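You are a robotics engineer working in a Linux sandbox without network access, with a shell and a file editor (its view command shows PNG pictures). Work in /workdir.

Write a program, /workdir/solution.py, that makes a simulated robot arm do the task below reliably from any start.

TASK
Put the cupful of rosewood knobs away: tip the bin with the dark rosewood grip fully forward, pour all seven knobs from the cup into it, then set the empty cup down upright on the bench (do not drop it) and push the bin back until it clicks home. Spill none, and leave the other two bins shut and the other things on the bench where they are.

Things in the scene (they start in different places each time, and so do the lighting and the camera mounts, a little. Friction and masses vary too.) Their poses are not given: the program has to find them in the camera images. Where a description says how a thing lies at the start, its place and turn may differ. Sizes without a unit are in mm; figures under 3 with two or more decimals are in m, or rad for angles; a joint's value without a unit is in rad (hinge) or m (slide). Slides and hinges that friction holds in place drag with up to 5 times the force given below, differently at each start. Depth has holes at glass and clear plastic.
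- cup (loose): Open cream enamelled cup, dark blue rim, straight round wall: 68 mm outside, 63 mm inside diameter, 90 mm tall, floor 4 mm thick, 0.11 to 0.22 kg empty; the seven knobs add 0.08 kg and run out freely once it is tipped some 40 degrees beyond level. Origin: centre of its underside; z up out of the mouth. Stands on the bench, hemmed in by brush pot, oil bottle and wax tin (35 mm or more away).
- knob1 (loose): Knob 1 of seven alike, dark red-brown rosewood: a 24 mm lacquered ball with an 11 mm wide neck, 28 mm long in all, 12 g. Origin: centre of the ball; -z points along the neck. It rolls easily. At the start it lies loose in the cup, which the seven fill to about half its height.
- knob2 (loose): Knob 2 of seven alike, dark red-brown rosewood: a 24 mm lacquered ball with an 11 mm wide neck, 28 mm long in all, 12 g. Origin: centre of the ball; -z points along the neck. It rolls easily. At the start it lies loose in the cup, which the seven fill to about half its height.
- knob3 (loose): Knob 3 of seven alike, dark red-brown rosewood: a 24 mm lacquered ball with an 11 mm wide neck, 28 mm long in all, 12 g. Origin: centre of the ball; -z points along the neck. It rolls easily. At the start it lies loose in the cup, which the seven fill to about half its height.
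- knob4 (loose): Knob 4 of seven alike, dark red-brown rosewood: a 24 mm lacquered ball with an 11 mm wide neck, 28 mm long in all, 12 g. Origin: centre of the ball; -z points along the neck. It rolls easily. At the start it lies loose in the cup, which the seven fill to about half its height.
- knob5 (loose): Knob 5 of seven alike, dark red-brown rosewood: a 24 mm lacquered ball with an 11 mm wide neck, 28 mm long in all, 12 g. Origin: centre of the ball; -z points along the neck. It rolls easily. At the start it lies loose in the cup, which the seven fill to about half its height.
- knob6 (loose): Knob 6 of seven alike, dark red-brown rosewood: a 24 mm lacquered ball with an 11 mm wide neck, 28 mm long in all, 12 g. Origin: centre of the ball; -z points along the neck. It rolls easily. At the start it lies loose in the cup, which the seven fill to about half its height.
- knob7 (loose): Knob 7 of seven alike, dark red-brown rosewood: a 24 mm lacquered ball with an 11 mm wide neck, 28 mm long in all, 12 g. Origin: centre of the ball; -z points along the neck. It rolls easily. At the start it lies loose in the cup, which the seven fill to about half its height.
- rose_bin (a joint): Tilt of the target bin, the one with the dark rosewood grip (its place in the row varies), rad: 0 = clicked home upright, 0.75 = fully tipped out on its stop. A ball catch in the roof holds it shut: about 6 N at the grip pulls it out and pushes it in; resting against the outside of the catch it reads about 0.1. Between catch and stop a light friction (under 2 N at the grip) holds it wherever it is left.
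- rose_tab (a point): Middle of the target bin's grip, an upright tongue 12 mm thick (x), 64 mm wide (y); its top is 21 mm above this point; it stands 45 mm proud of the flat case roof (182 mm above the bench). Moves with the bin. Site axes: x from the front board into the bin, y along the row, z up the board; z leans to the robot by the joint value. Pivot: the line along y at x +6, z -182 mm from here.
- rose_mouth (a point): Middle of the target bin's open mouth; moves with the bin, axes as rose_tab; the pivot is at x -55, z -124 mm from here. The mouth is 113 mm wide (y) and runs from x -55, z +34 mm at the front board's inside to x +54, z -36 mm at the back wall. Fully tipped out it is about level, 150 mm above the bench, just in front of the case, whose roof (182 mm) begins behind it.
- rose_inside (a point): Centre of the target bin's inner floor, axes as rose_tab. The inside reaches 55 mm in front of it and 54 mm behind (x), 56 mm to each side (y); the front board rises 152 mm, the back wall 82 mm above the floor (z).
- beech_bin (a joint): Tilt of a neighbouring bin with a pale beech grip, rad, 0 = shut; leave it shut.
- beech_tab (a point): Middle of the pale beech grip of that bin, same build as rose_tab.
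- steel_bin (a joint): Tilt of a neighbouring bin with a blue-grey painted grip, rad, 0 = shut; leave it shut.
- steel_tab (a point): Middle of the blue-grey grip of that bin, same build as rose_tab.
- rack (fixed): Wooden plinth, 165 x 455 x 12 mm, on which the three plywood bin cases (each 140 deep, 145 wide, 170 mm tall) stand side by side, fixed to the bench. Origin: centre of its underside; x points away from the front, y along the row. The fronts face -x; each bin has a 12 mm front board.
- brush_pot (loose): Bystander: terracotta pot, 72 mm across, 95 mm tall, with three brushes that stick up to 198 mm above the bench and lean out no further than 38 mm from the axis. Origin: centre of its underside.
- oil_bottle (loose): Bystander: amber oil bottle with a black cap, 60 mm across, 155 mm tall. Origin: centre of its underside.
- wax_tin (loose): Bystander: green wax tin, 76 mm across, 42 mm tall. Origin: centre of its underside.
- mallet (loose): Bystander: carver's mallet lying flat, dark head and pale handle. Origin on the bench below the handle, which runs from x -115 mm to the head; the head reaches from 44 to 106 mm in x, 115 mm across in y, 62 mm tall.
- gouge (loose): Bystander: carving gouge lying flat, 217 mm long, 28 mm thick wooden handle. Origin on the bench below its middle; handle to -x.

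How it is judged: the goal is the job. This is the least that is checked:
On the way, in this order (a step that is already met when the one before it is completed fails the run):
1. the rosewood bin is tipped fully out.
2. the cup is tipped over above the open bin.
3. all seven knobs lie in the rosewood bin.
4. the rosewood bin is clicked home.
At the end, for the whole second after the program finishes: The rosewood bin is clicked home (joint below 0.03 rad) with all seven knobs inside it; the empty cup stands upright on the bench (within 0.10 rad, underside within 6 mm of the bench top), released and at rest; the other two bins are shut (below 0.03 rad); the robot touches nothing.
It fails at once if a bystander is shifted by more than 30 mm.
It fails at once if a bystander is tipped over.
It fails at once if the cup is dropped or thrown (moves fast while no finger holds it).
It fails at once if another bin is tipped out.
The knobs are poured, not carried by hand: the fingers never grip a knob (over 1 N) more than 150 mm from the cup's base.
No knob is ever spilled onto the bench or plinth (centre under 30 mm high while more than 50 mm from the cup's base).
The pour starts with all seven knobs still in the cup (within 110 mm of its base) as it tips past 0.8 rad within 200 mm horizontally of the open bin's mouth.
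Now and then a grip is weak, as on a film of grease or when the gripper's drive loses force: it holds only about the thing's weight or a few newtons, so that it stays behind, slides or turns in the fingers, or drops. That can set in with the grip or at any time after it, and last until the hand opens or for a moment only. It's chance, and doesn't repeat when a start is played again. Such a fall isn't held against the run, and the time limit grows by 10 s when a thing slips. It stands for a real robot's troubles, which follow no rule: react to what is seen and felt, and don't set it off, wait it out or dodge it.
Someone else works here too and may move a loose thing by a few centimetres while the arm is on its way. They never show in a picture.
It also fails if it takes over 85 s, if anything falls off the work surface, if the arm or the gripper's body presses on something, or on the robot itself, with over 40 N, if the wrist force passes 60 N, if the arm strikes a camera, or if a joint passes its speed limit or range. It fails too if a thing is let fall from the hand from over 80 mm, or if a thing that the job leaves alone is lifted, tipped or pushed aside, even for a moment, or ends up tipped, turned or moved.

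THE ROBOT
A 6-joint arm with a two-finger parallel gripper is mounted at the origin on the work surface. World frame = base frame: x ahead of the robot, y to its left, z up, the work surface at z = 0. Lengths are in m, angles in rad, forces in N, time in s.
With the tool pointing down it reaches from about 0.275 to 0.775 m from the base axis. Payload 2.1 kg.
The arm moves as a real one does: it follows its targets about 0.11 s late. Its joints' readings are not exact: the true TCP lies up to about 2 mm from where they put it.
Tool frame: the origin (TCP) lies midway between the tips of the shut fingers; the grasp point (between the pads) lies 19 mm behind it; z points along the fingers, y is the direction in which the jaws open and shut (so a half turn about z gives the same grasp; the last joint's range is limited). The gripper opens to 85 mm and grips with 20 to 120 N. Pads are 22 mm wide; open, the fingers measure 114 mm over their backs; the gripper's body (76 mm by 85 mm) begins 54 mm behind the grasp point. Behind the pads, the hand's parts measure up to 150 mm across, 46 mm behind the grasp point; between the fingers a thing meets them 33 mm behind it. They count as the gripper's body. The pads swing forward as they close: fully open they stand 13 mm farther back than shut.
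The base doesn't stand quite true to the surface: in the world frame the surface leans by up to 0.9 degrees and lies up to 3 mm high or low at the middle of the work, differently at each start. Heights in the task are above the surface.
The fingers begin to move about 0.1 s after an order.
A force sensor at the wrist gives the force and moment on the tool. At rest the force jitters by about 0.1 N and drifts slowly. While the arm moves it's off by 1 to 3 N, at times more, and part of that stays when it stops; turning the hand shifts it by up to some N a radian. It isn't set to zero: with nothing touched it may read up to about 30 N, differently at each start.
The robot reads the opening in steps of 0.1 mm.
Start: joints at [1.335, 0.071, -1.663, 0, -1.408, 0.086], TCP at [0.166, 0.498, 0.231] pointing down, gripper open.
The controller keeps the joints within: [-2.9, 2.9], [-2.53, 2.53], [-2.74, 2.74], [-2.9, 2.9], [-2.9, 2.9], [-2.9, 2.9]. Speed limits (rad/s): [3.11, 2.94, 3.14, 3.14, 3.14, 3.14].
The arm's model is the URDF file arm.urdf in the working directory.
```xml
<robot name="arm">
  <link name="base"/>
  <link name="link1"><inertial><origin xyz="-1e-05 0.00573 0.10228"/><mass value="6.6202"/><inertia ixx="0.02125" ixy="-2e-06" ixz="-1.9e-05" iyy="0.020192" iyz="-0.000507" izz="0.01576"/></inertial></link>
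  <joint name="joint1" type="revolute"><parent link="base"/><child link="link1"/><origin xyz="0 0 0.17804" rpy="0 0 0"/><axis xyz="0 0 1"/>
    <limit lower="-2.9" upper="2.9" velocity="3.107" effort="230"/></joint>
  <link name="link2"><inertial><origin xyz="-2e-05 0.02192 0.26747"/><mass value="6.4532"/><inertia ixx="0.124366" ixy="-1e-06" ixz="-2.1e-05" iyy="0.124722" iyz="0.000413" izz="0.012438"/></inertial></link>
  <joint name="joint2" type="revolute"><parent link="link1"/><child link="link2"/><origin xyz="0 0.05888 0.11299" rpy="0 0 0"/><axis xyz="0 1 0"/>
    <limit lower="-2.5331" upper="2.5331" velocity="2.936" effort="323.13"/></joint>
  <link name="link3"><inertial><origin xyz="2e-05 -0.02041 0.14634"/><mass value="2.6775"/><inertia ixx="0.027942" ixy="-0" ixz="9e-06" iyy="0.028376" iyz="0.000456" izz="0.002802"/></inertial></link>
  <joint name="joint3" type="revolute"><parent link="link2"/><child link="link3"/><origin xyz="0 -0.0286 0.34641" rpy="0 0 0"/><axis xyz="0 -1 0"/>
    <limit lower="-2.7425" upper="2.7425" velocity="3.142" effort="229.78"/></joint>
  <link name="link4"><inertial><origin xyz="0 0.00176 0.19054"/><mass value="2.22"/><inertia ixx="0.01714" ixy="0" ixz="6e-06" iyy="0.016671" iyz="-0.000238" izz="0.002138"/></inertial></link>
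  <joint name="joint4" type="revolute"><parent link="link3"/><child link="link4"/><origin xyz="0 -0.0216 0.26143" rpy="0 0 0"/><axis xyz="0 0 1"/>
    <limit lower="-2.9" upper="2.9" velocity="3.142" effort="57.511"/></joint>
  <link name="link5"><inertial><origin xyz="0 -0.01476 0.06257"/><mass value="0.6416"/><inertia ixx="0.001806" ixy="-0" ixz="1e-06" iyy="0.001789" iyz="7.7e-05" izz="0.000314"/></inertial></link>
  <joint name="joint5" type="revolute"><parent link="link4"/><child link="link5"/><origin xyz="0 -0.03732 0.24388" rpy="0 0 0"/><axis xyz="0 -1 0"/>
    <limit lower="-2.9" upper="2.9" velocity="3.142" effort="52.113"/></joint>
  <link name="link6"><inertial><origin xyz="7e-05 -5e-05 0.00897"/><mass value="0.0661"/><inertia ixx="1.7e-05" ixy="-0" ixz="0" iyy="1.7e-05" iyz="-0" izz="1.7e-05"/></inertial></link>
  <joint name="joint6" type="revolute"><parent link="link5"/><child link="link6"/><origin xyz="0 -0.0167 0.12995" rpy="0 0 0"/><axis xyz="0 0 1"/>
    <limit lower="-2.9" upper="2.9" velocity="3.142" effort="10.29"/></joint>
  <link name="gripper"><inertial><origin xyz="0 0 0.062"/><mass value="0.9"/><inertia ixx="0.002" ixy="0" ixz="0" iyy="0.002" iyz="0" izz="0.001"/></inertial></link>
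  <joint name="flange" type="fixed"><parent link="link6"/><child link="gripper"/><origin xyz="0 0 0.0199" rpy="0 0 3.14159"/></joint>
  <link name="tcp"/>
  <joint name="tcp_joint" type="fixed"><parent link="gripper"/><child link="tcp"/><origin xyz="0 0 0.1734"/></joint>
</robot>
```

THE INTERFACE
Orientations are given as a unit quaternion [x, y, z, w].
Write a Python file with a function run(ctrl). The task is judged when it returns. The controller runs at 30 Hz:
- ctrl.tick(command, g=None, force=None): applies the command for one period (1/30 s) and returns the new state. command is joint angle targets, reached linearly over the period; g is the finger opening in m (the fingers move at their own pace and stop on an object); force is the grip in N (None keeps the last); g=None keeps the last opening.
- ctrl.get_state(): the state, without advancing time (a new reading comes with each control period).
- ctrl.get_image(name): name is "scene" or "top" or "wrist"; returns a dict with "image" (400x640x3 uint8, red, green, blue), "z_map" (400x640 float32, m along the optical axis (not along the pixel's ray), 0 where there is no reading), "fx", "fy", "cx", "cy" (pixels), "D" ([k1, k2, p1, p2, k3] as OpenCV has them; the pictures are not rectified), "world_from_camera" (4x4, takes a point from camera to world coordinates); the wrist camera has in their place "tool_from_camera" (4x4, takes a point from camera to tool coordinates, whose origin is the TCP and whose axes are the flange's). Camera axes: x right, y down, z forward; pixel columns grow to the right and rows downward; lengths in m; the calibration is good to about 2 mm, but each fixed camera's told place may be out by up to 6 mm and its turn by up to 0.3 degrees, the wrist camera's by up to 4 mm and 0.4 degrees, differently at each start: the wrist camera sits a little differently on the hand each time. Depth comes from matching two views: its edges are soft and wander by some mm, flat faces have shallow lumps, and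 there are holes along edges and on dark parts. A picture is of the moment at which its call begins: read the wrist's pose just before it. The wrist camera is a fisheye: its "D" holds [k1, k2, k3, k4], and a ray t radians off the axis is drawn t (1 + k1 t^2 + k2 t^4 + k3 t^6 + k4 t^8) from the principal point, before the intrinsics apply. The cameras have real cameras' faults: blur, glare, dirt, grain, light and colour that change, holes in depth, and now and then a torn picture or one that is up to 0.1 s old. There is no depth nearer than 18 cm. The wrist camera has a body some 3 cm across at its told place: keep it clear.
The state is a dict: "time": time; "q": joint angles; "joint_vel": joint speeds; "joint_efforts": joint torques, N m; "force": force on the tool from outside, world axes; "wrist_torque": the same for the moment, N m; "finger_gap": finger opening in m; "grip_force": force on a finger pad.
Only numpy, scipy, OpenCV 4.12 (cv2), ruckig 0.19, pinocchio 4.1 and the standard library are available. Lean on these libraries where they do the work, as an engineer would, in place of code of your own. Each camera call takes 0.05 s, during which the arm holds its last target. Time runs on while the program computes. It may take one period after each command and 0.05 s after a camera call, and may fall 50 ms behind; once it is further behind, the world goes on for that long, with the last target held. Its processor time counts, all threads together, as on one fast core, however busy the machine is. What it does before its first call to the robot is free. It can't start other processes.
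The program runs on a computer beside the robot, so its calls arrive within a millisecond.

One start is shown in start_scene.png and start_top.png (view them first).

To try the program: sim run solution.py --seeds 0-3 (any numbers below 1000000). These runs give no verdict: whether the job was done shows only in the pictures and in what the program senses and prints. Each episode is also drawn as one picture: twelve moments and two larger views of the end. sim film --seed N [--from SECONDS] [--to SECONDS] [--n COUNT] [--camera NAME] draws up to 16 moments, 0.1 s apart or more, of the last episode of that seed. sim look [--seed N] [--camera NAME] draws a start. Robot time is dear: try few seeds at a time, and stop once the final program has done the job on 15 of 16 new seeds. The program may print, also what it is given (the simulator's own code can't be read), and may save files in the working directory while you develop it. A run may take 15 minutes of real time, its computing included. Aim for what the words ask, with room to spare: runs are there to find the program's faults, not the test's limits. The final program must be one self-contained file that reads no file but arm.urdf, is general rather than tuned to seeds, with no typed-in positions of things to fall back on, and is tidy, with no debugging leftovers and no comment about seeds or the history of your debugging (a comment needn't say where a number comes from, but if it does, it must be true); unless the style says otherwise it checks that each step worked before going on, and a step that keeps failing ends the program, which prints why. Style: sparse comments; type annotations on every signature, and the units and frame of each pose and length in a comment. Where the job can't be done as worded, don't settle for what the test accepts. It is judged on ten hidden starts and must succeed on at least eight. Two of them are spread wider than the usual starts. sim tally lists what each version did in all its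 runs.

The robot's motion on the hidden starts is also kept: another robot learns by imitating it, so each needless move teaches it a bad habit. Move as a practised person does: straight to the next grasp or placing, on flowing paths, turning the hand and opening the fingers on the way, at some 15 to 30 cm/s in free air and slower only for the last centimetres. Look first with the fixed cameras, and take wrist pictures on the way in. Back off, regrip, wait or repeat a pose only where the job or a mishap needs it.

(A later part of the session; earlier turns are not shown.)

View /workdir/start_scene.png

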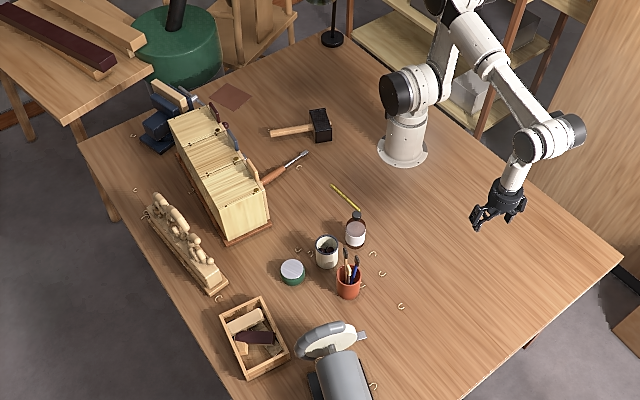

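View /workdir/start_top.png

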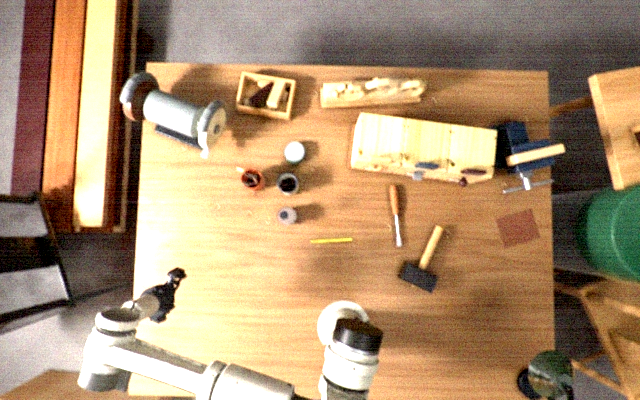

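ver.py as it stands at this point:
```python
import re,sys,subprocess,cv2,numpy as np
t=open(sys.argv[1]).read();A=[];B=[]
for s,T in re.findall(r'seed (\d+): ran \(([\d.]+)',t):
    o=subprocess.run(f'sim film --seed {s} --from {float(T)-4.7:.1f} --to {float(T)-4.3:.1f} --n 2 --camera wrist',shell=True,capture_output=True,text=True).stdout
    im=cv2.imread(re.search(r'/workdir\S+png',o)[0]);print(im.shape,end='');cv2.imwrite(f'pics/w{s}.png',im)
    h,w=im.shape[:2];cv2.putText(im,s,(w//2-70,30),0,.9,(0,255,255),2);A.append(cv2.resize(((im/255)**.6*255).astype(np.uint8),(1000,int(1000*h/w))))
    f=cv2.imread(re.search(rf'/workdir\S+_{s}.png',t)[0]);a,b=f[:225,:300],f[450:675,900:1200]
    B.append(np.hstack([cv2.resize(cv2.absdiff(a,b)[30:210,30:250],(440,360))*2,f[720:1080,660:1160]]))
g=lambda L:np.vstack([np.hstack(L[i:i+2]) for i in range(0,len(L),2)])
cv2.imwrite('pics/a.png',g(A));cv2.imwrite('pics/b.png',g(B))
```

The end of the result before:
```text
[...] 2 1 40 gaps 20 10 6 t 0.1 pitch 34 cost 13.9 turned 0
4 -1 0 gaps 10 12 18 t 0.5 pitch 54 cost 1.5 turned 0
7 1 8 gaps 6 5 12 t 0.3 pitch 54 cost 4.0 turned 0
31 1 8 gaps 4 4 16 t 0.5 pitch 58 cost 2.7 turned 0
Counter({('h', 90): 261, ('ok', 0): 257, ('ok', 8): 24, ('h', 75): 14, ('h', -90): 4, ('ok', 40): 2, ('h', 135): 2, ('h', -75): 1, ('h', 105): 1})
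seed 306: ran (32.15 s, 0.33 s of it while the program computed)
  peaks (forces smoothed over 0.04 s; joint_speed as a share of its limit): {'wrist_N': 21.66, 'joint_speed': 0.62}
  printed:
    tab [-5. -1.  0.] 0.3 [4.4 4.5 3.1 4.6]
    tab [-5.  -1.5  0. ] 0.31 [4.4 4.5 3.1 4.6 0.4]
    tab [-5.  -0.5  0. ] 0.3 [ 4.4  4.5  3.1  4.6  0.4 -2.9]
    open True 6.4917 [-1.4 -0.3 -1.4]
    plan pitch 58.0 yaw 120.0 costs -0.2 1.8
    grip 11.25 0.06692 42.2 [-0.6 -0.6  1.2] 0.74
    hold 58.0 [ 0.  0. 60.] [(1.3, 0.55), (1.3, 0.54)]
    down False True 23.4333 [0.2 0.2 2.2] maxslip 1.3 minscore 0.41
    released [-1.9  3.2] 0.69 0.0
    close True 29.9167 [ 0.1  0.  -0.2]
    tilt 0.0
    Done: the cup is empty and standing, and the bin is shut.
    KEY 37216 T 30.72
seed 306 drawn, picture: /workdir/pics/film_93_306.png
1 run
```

```bash
cd /workdir; sed -n 1,75p solution.py; grep -n -i -E "dbg|seed" solution.py; python3 - <<'E'
import ast
for n in ast.walk(ast.parse(open('solution.py').read())):
    if isinstance(n,ast.FunctionDef) and (n.returns is None or any(a.annotation is None and a.arg not in('self','cls') for a in n.args.args)): print('ann',n.name)
E
sim run solution.py --seeds 400-407 > f1.txt; sim run solution.py --seeds 408-415 > f2.txt; cat f1.txt f2.txt | grep -v -E "printed|drawn|peaks"; sim tally | tail -1; python3 ver.py f1.txt; cp pics/b.png pics/b1.png; cp pics/a.png pics/a1.png; python3 ver.py f2.txt
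```

View /workdir/pics/b1.png

View /workdir/pics/b.png

```text
"""Tip out the rosewood bin, pour the cup of knobs into it, put the cup back and shut the bin.

Lengths are in m, angles in rad, forces in N, times in s. Poses are 4x4 matrices in the
world frame unless a comment names another frame. Heights are above the bench.
Bin frame: origin in the middle of the bin's pivot line, x into the case, y along the row.
Cup frame: origin in the middle of the underside, z out of the mouth, x away from the hand.
"""
from __future__ import annotations

from collections import deque
from dataclasses import dataclass
from itertools import product
from typing import Any, Callable, Sequence

import cv2
import numpy as np
import pinocchio as pin
from ruckig import InputParameter, OutputParameter, Ruckig
from scipy import signal

cv2.setNumThreads(1)
Array = np.ndarray
Vector = Sequence[float] | np.ndarray

PERIOD = 1 / 30
PICTURE_TIME = 0.05
PICTURE_AGES = np.linspace(0, 0.1, 7)
UP = np.array([0.0, 0.0, 1.0])

# Rack: m; heights above the bench, radii along the front board from the pivot.
ROOF_HEIGHT, PIVOT_HEIGHT, TAB_HEIGHT = 0.182, 0.024, 0.227
CASE_DEPTH, CASE_WIDTH, BIN_PITCH = 0.140, 0.145, 0.146
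BOARD, TAB_WIDTH = 0.012, 0.064
TAB_RADIUS, HOOK_RADIUS = 0.203, 0.180
FULL_TILT = 0.75
LANDING_X = -0.076  # m, bin frame: the knobs land high on the tipped front board and roll down it
LIP_HEIGHT = 0.175  # m: the cup's lip while it pours

CUP_RADIUS, CUP_HEIGHT = 0.034, 0.090  # m
CARRY_TILT, POUR_TILT = np.radians(40), np.radians(132)

OPEN_GAP, HOOK_GAP = 0.085, 0.056  # m between the pads
OPEN_SETBACK, HOOK_SETBACK = 0.013, 0.004  # m, tool z: finger tips behind the TCP at those gaps
PAD_WIDTH = 0.022  # m
GRASP_DEPTH = 0.023  # m, tool z: the cup's axis behind the TCP
GRIP_FORCE, FIRM_FORCE = 38.0, 50.0  # N: a much harder squeeze can twist the cup in the pads
RIM_CONTRAST, TAB_CONTRAST = 0.3, 0.22  # least scores at which a fit is believed
HIDDEN_CONTRAST = 0.24  # score given to the part of the rim that the hand hides
EMPTY_SHARE = 0.015  # knob colour in the view into the cup, below which it is empty
TRIES = 3

FREE_SPEED, NEAR_SPEED, TOUCH_SPEED = 0.28, 0.11, 0.025  # m/s
JOINT_SPEED = 1.7  # rad/s
TURN_LENGTH = 0.22  # m of travel that take as long as a turn of 1 rad
SAFE_GAP, EASY_GAP = 0.004, 0.022  # m of clearance: the least accepted, and all that is wanted

# Radial height profiles: (inner radius, outer radius, lowest, highest), m.
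CUP_PROFILE = ((0, 0.018, 0.012, 0.056), (0.026, 0.035, 0.05, 0.105), (0.046, 0.060, -1, 0.015))
BOTTLE_PROFILE = ((0, 0.013, 0.14, 0.17), (0.020, 0.040, -1, 0.13), (0.044, 0.060, -1, 0.015))
POT_PROFILE = ((0, 0.028, 0.03, 0.22), (0.028, 0.038, 0.06, 0.11), (0.046, 0.058, -1, 0.02))

# Collision spheres: x, y, z, radius, m; in the tool frame, link 4's frame and the cup frame.
HAND_SPHERES = np.array(
    [(0, side * y, z, r) for side in (-1, 1) for y, z, r in (
        (0.046, -0.024, 0.013), (0.046, -0.044, 0.014), (0.052, -0.066, 0.018),
        (0.055, -0.086, 0.020), (0.053, -0.108, 0.020))]
    + [(0, 0, -0.115, 0.046), (0, 0, -0.155, 0.046), (0.067, -0.008, -0.143, 0.026)]
    + [(0, 0, z, 0.038) for z in (-0.195, -0.235, -0.275)] + [(0, 0, -0.323, 0.050)])
FOREARM_SPHERES = np.array([(0, y, 0.244, 0.060) for y in (-0.04, 0.0, 0.045)]
                           + [(0, 0.01, z, 0.048) for z in (0.06, 0.12, 0.18)])
CUP_SPHERES = np.array([(0.029 * np.cos(a), 0.029 * np.sin(a), z, 0.007)
                        for a in np.arange(10) * np.pi / 5 for z in (0.005, 0.045, 0.085)])


class StepFailed(Exception):
seed 400: ran (25.02 s, 0.28 s of it while the program computed)
    Done: the cup is empty and standing, and the bin is shut.
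seed 401: ran (27.97 s, 0.28 s of it while the program computed)
    Done: the cup is empty and standing, and the bin is shut.
seed 402: ran (28.57 s, 0.28 s of it while the program computed)
    Done: the cup is empty and standing, and the bin is shut.
seed 403: ran (25.31 s, 0.28 s of it while the program computed)
    Done: the cup is empty and standing, and the bin is shut.
seed 404: ran (24.2 s, 0.37 s of it while the program computed)
    Done: the cup is empty and standing, and the bin is shut.
seed 405: ran (25.8 s, 0.28 s of it while the program computed)
    Done: the cup is empty and standing, and the bin is shut.
seed 406: ran (29.1 s, 0.25 s of it while the program computed)
    Done: the cup is empty and standing, and the bin is shut.
seed 407: ran (26.1 s, 0.27 s of it while the program computed)
    Done: the cup is empty and standing, and the bin is shut.
8 run
seed 408: ran (24.64 s, 0.62 s of it while the program computed)
    Done: the cup is empty and standing, and the bin is shut.
seed 409: ran (26.17 s, 0.28 s of it while the program computed)
    Done: the cup is empty and standing, and the bin is shut.
seed 410: ran (24.09 s, 0.28 s of it while the program computed)
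    Done: the cup is empty and standing, and the bin is shut.
seed 411: ran (29.77 s, 0.25 s of it while the program computed)
    Done: the cup is empty and standing, and the bin is shut.
seed 412: ran (28.1 s, 0.25 s of it while the program computed)
    Done: the cup is empty and standing, and the bin is shut.
seed 413: ran (25.57 s, 0.24 s of it while the program computed)
    Done: the cup is empty and standing, and the bin is shut.
seed 414: ran (25.25 s, 0.25 s of it while the program computed)
    Done: the cup is empty and standing, and the bin is shut.
seed 415: ran (28.43 s, 0.3 s of it while the program computed)
    Done: the cup is empty and standing, and the bin is shut.
8 run
version 27, solution.py as it stands: 16 runs, on seeds 400-415; peak wrist force 25 N, highest fall 71 mm, largest shift of a thing to be left alone 0 mm
(450, 1200, 3)(450, 1200, 3)(450, 1200, 3)(450, 1200, 3)(450, 1200, 3)(450, 1200, 3)(450, 1200, 3)(450, 1200, 3)(450, 1200, 3)(450, 1200, 3)(450, 1200, 3)(450, 1200, 3)(450, 1200, 3)(450, 1200, 3)(450, 1200, 3)(450, 1200, 3)
```

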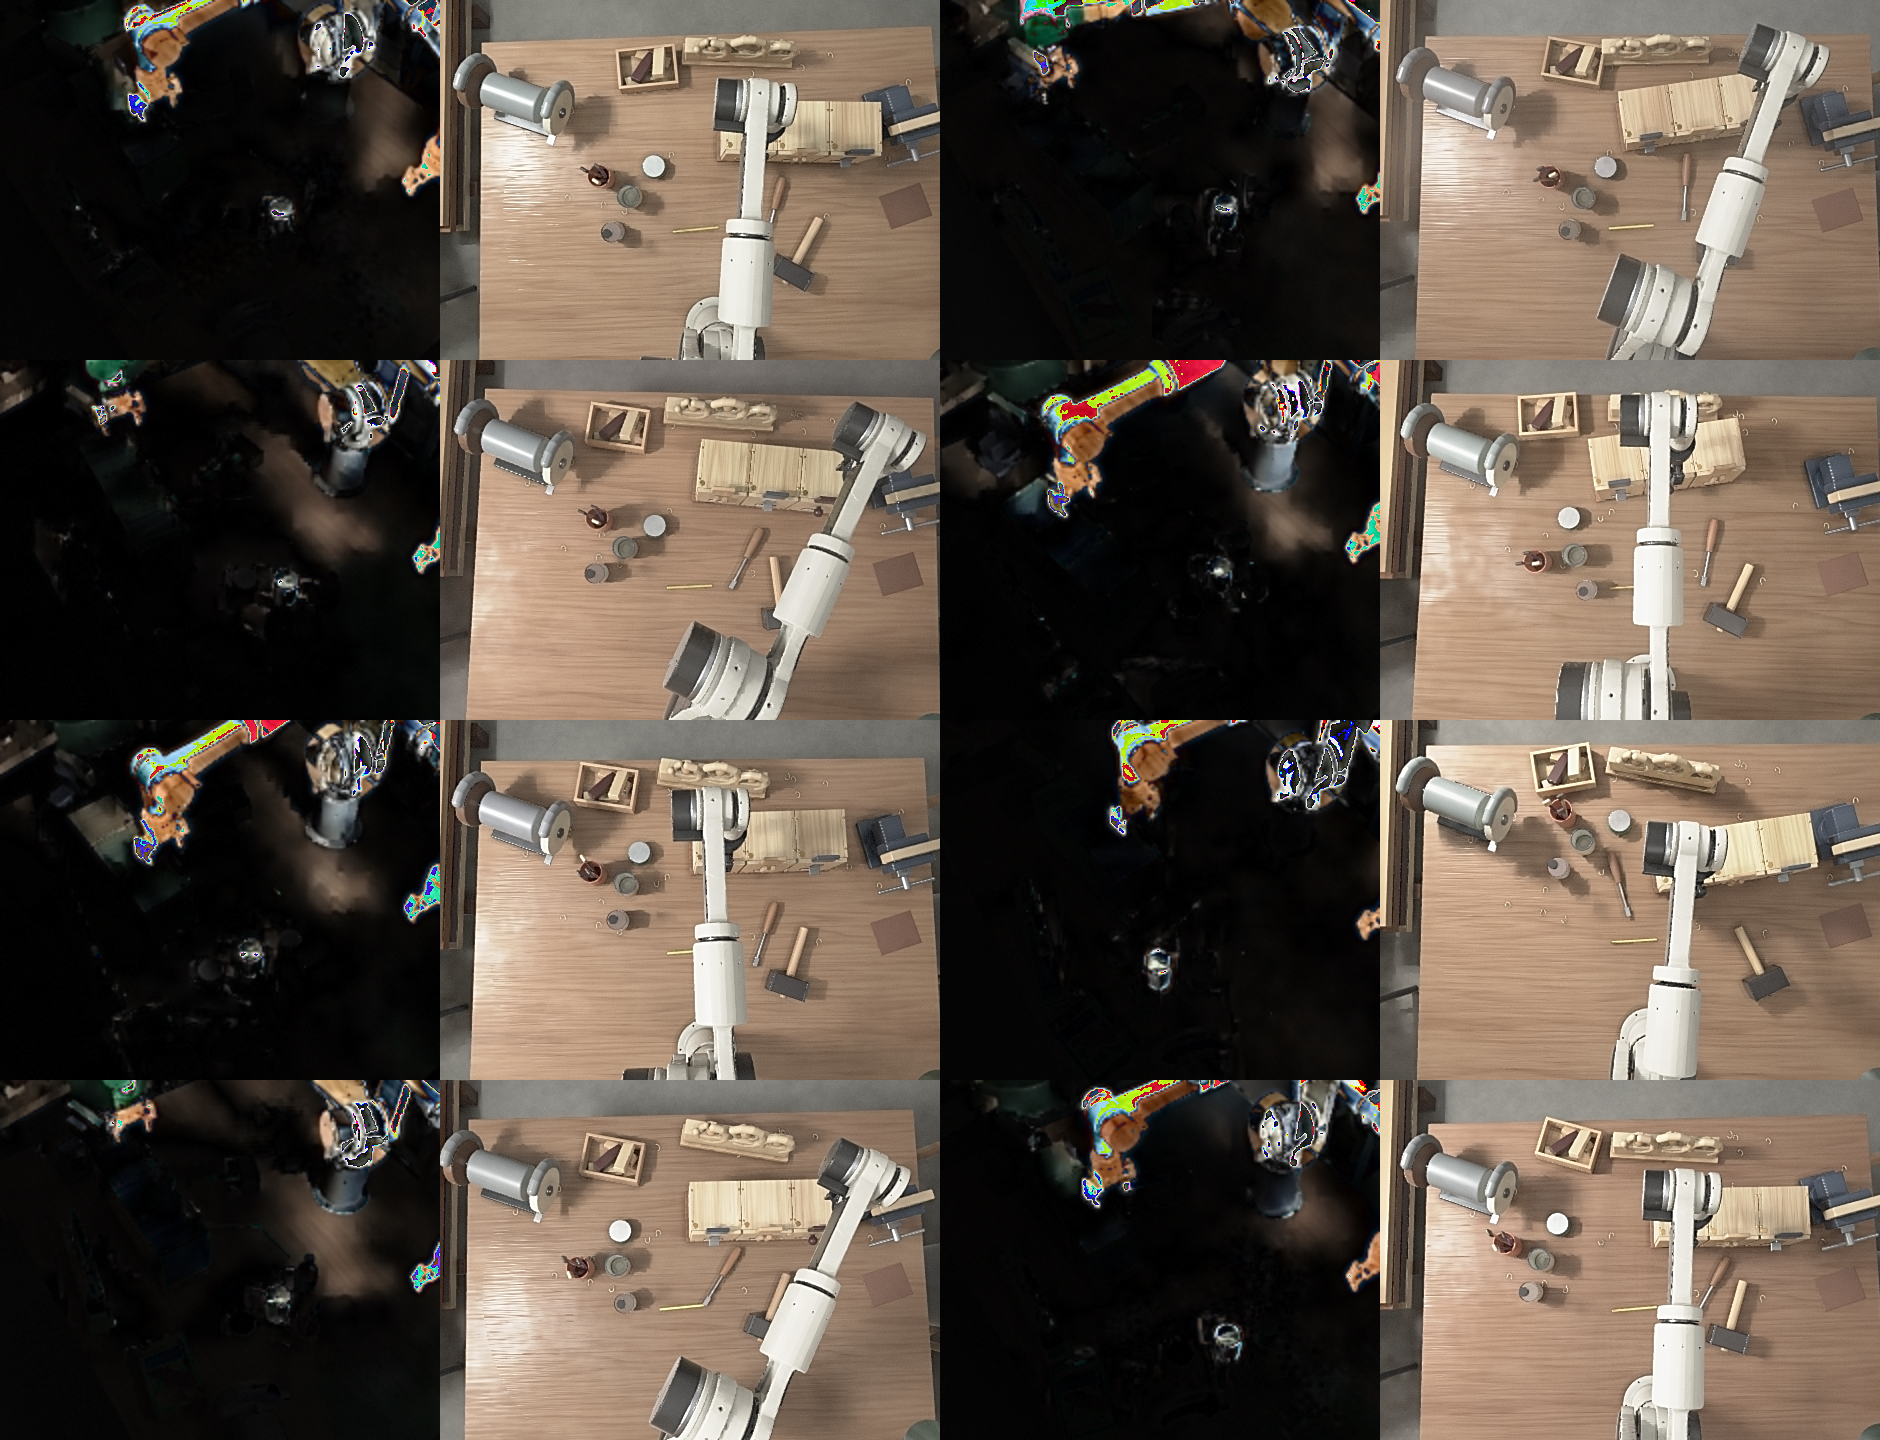

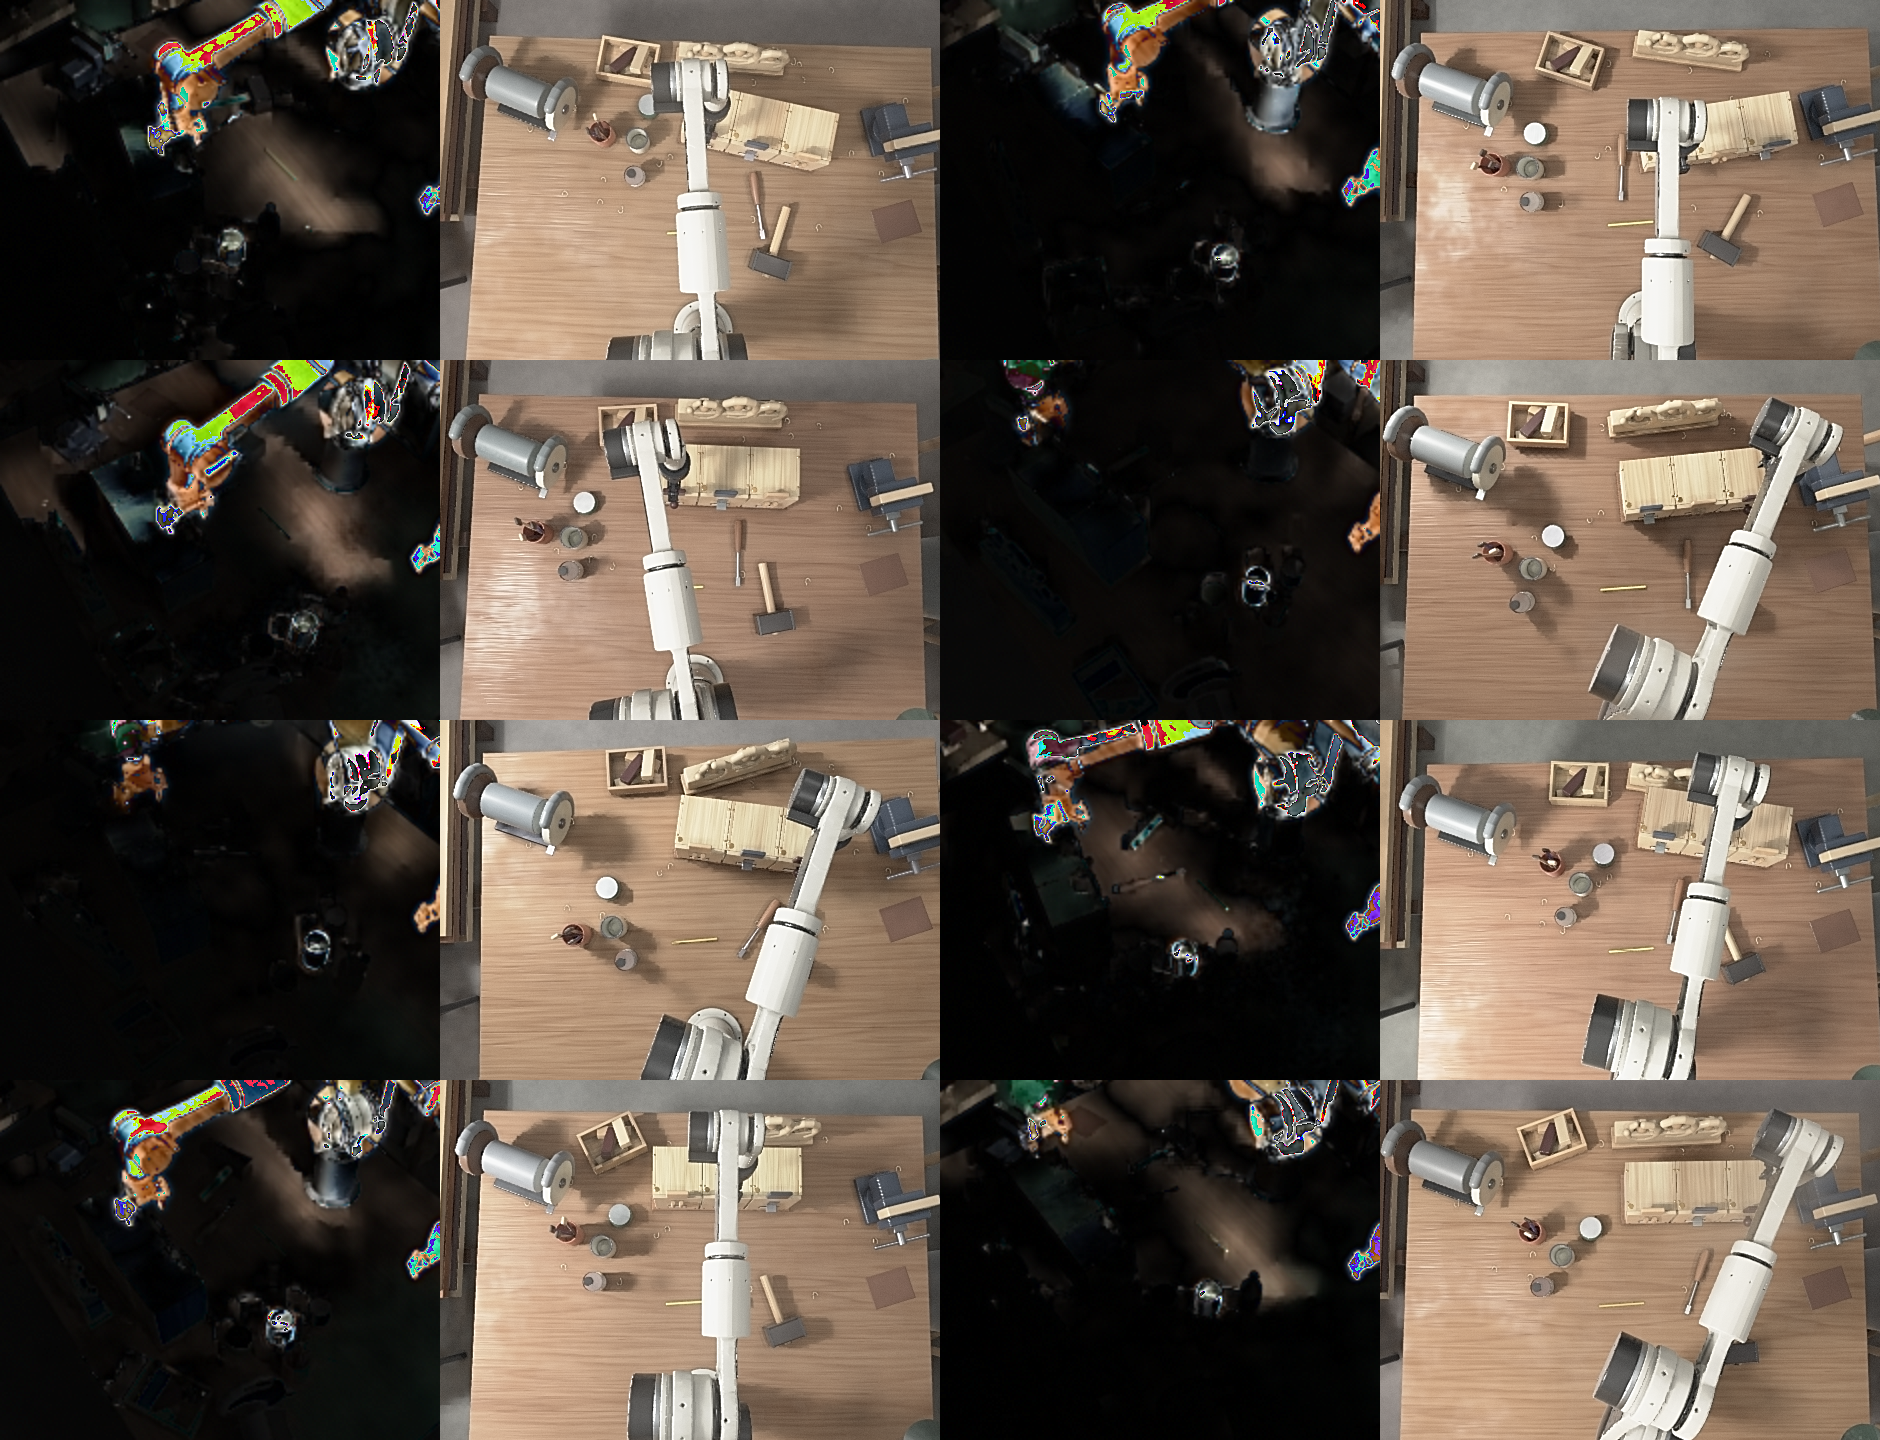

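View /workdir/pics/a1.png

View /workdir/pics/a.png

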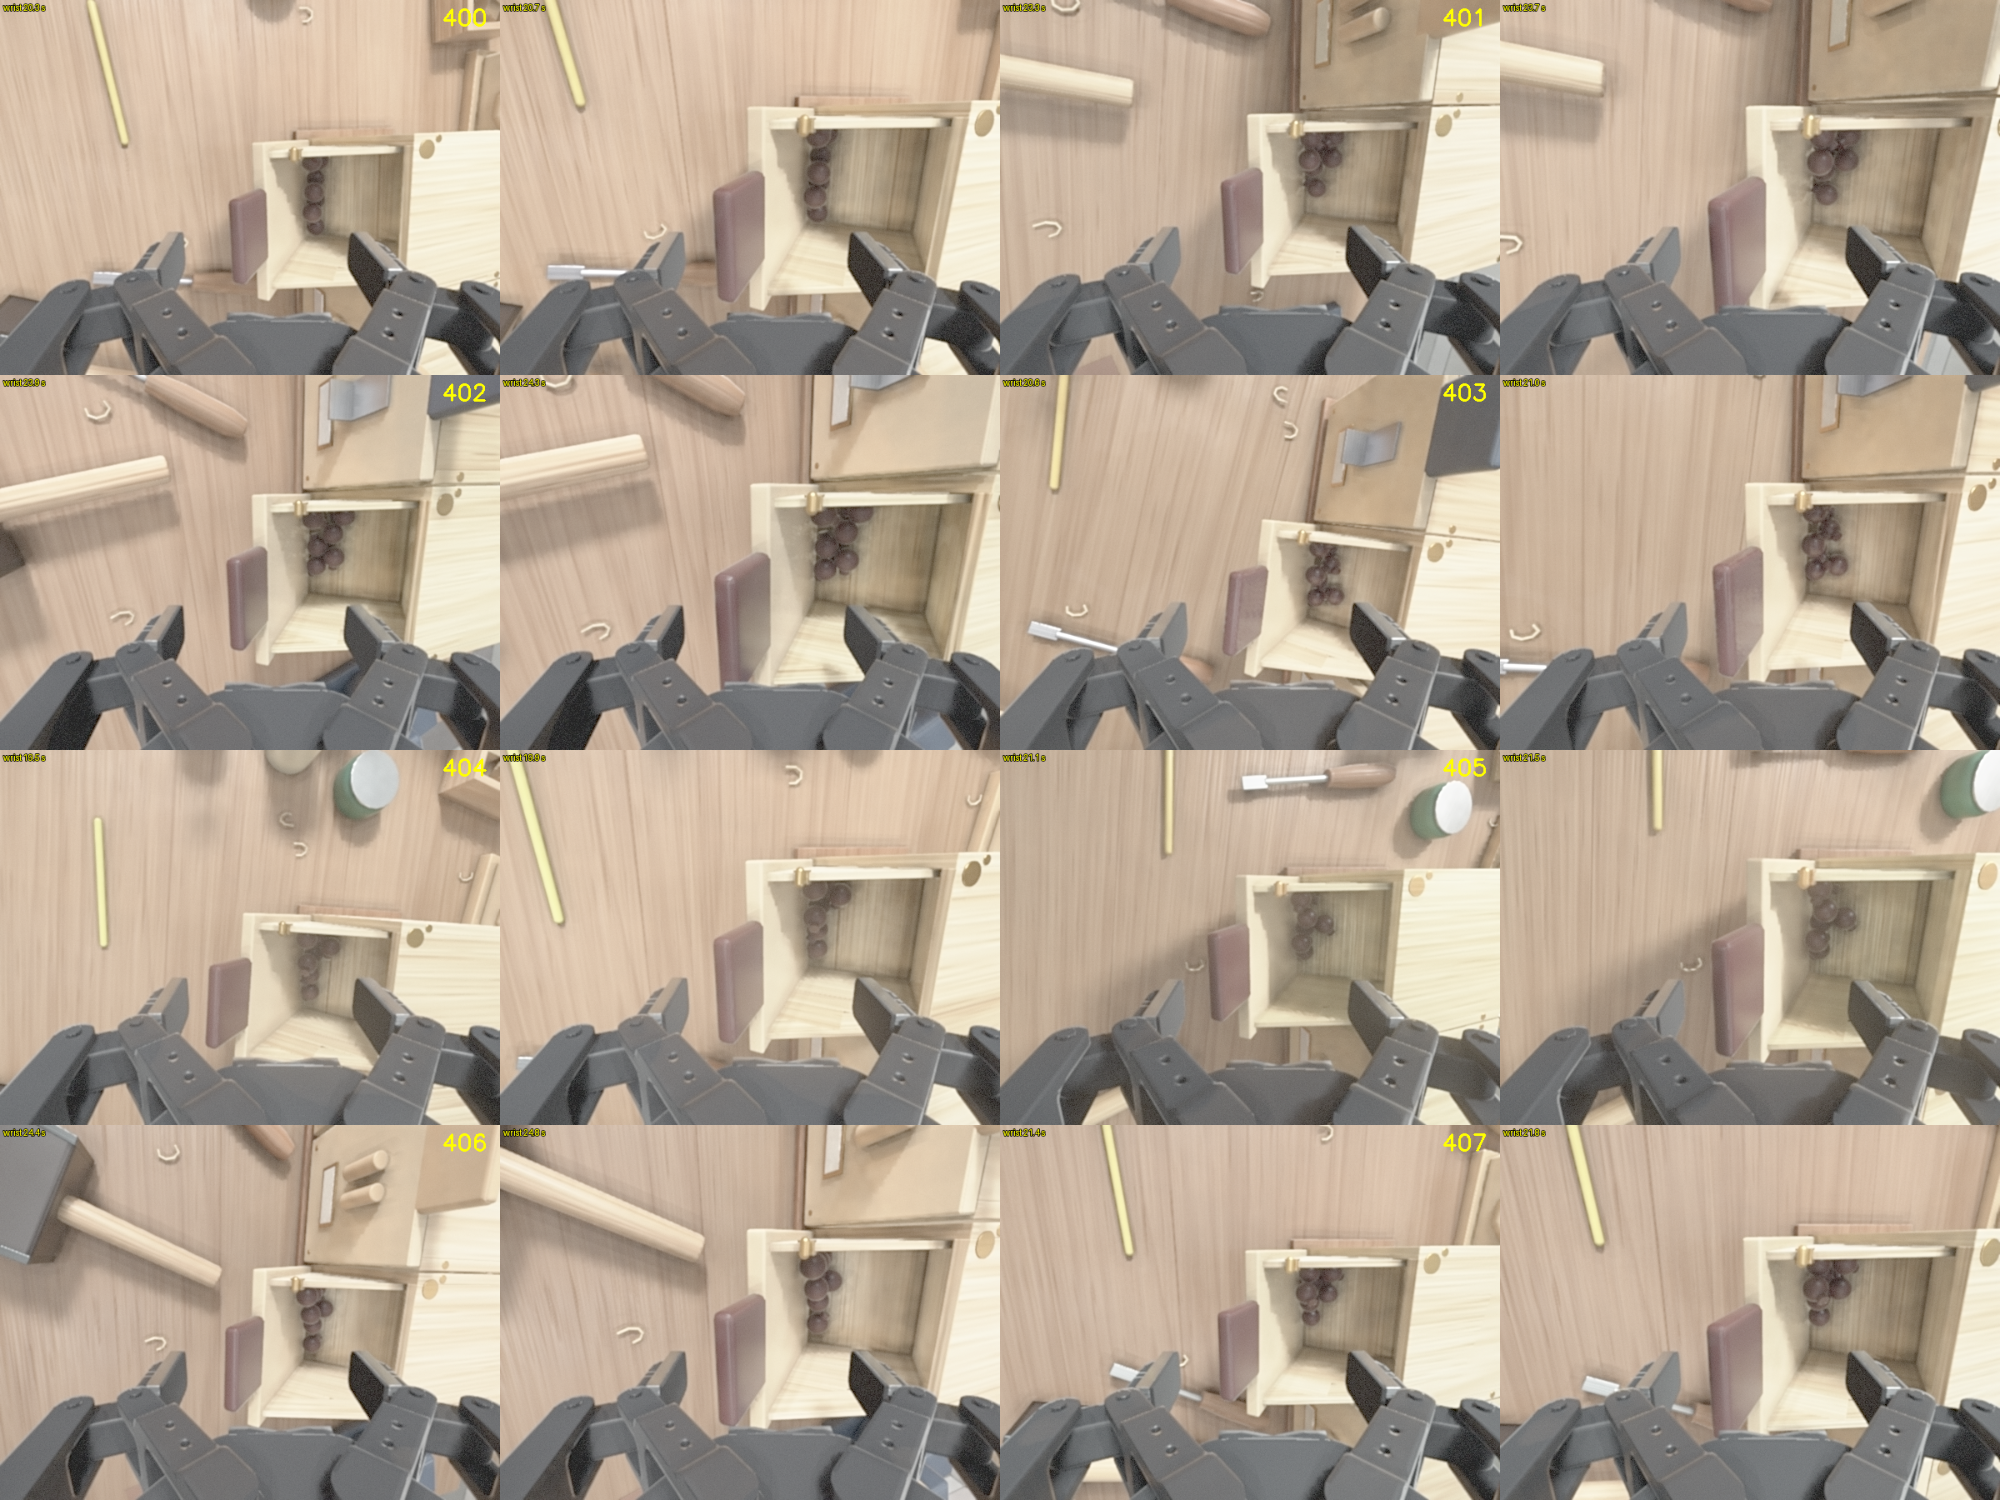

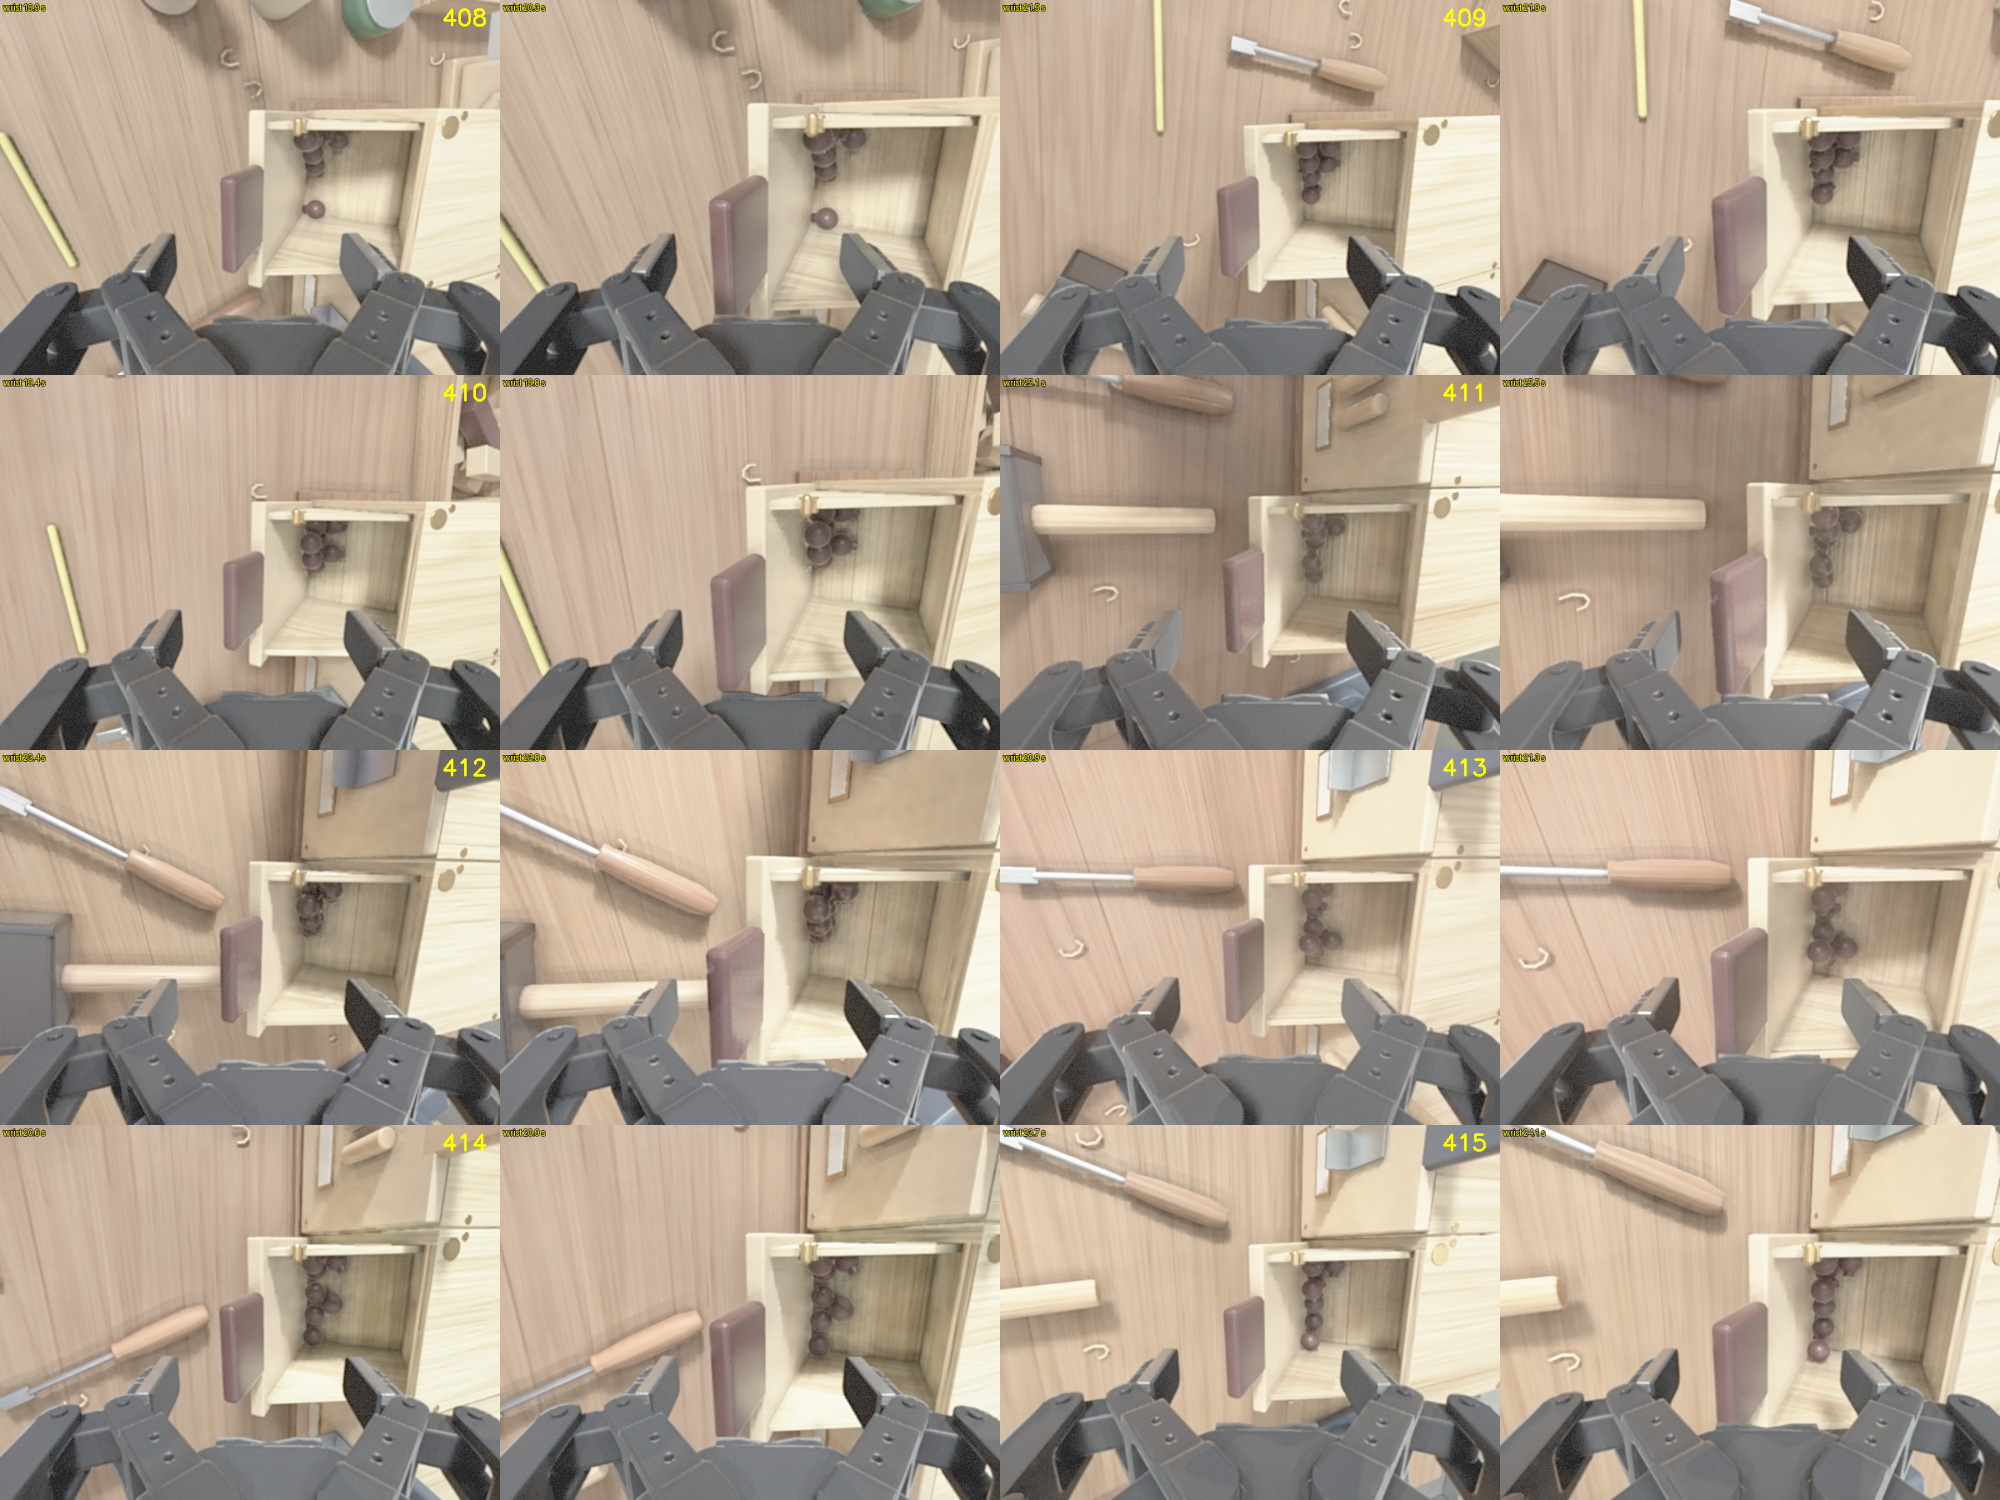

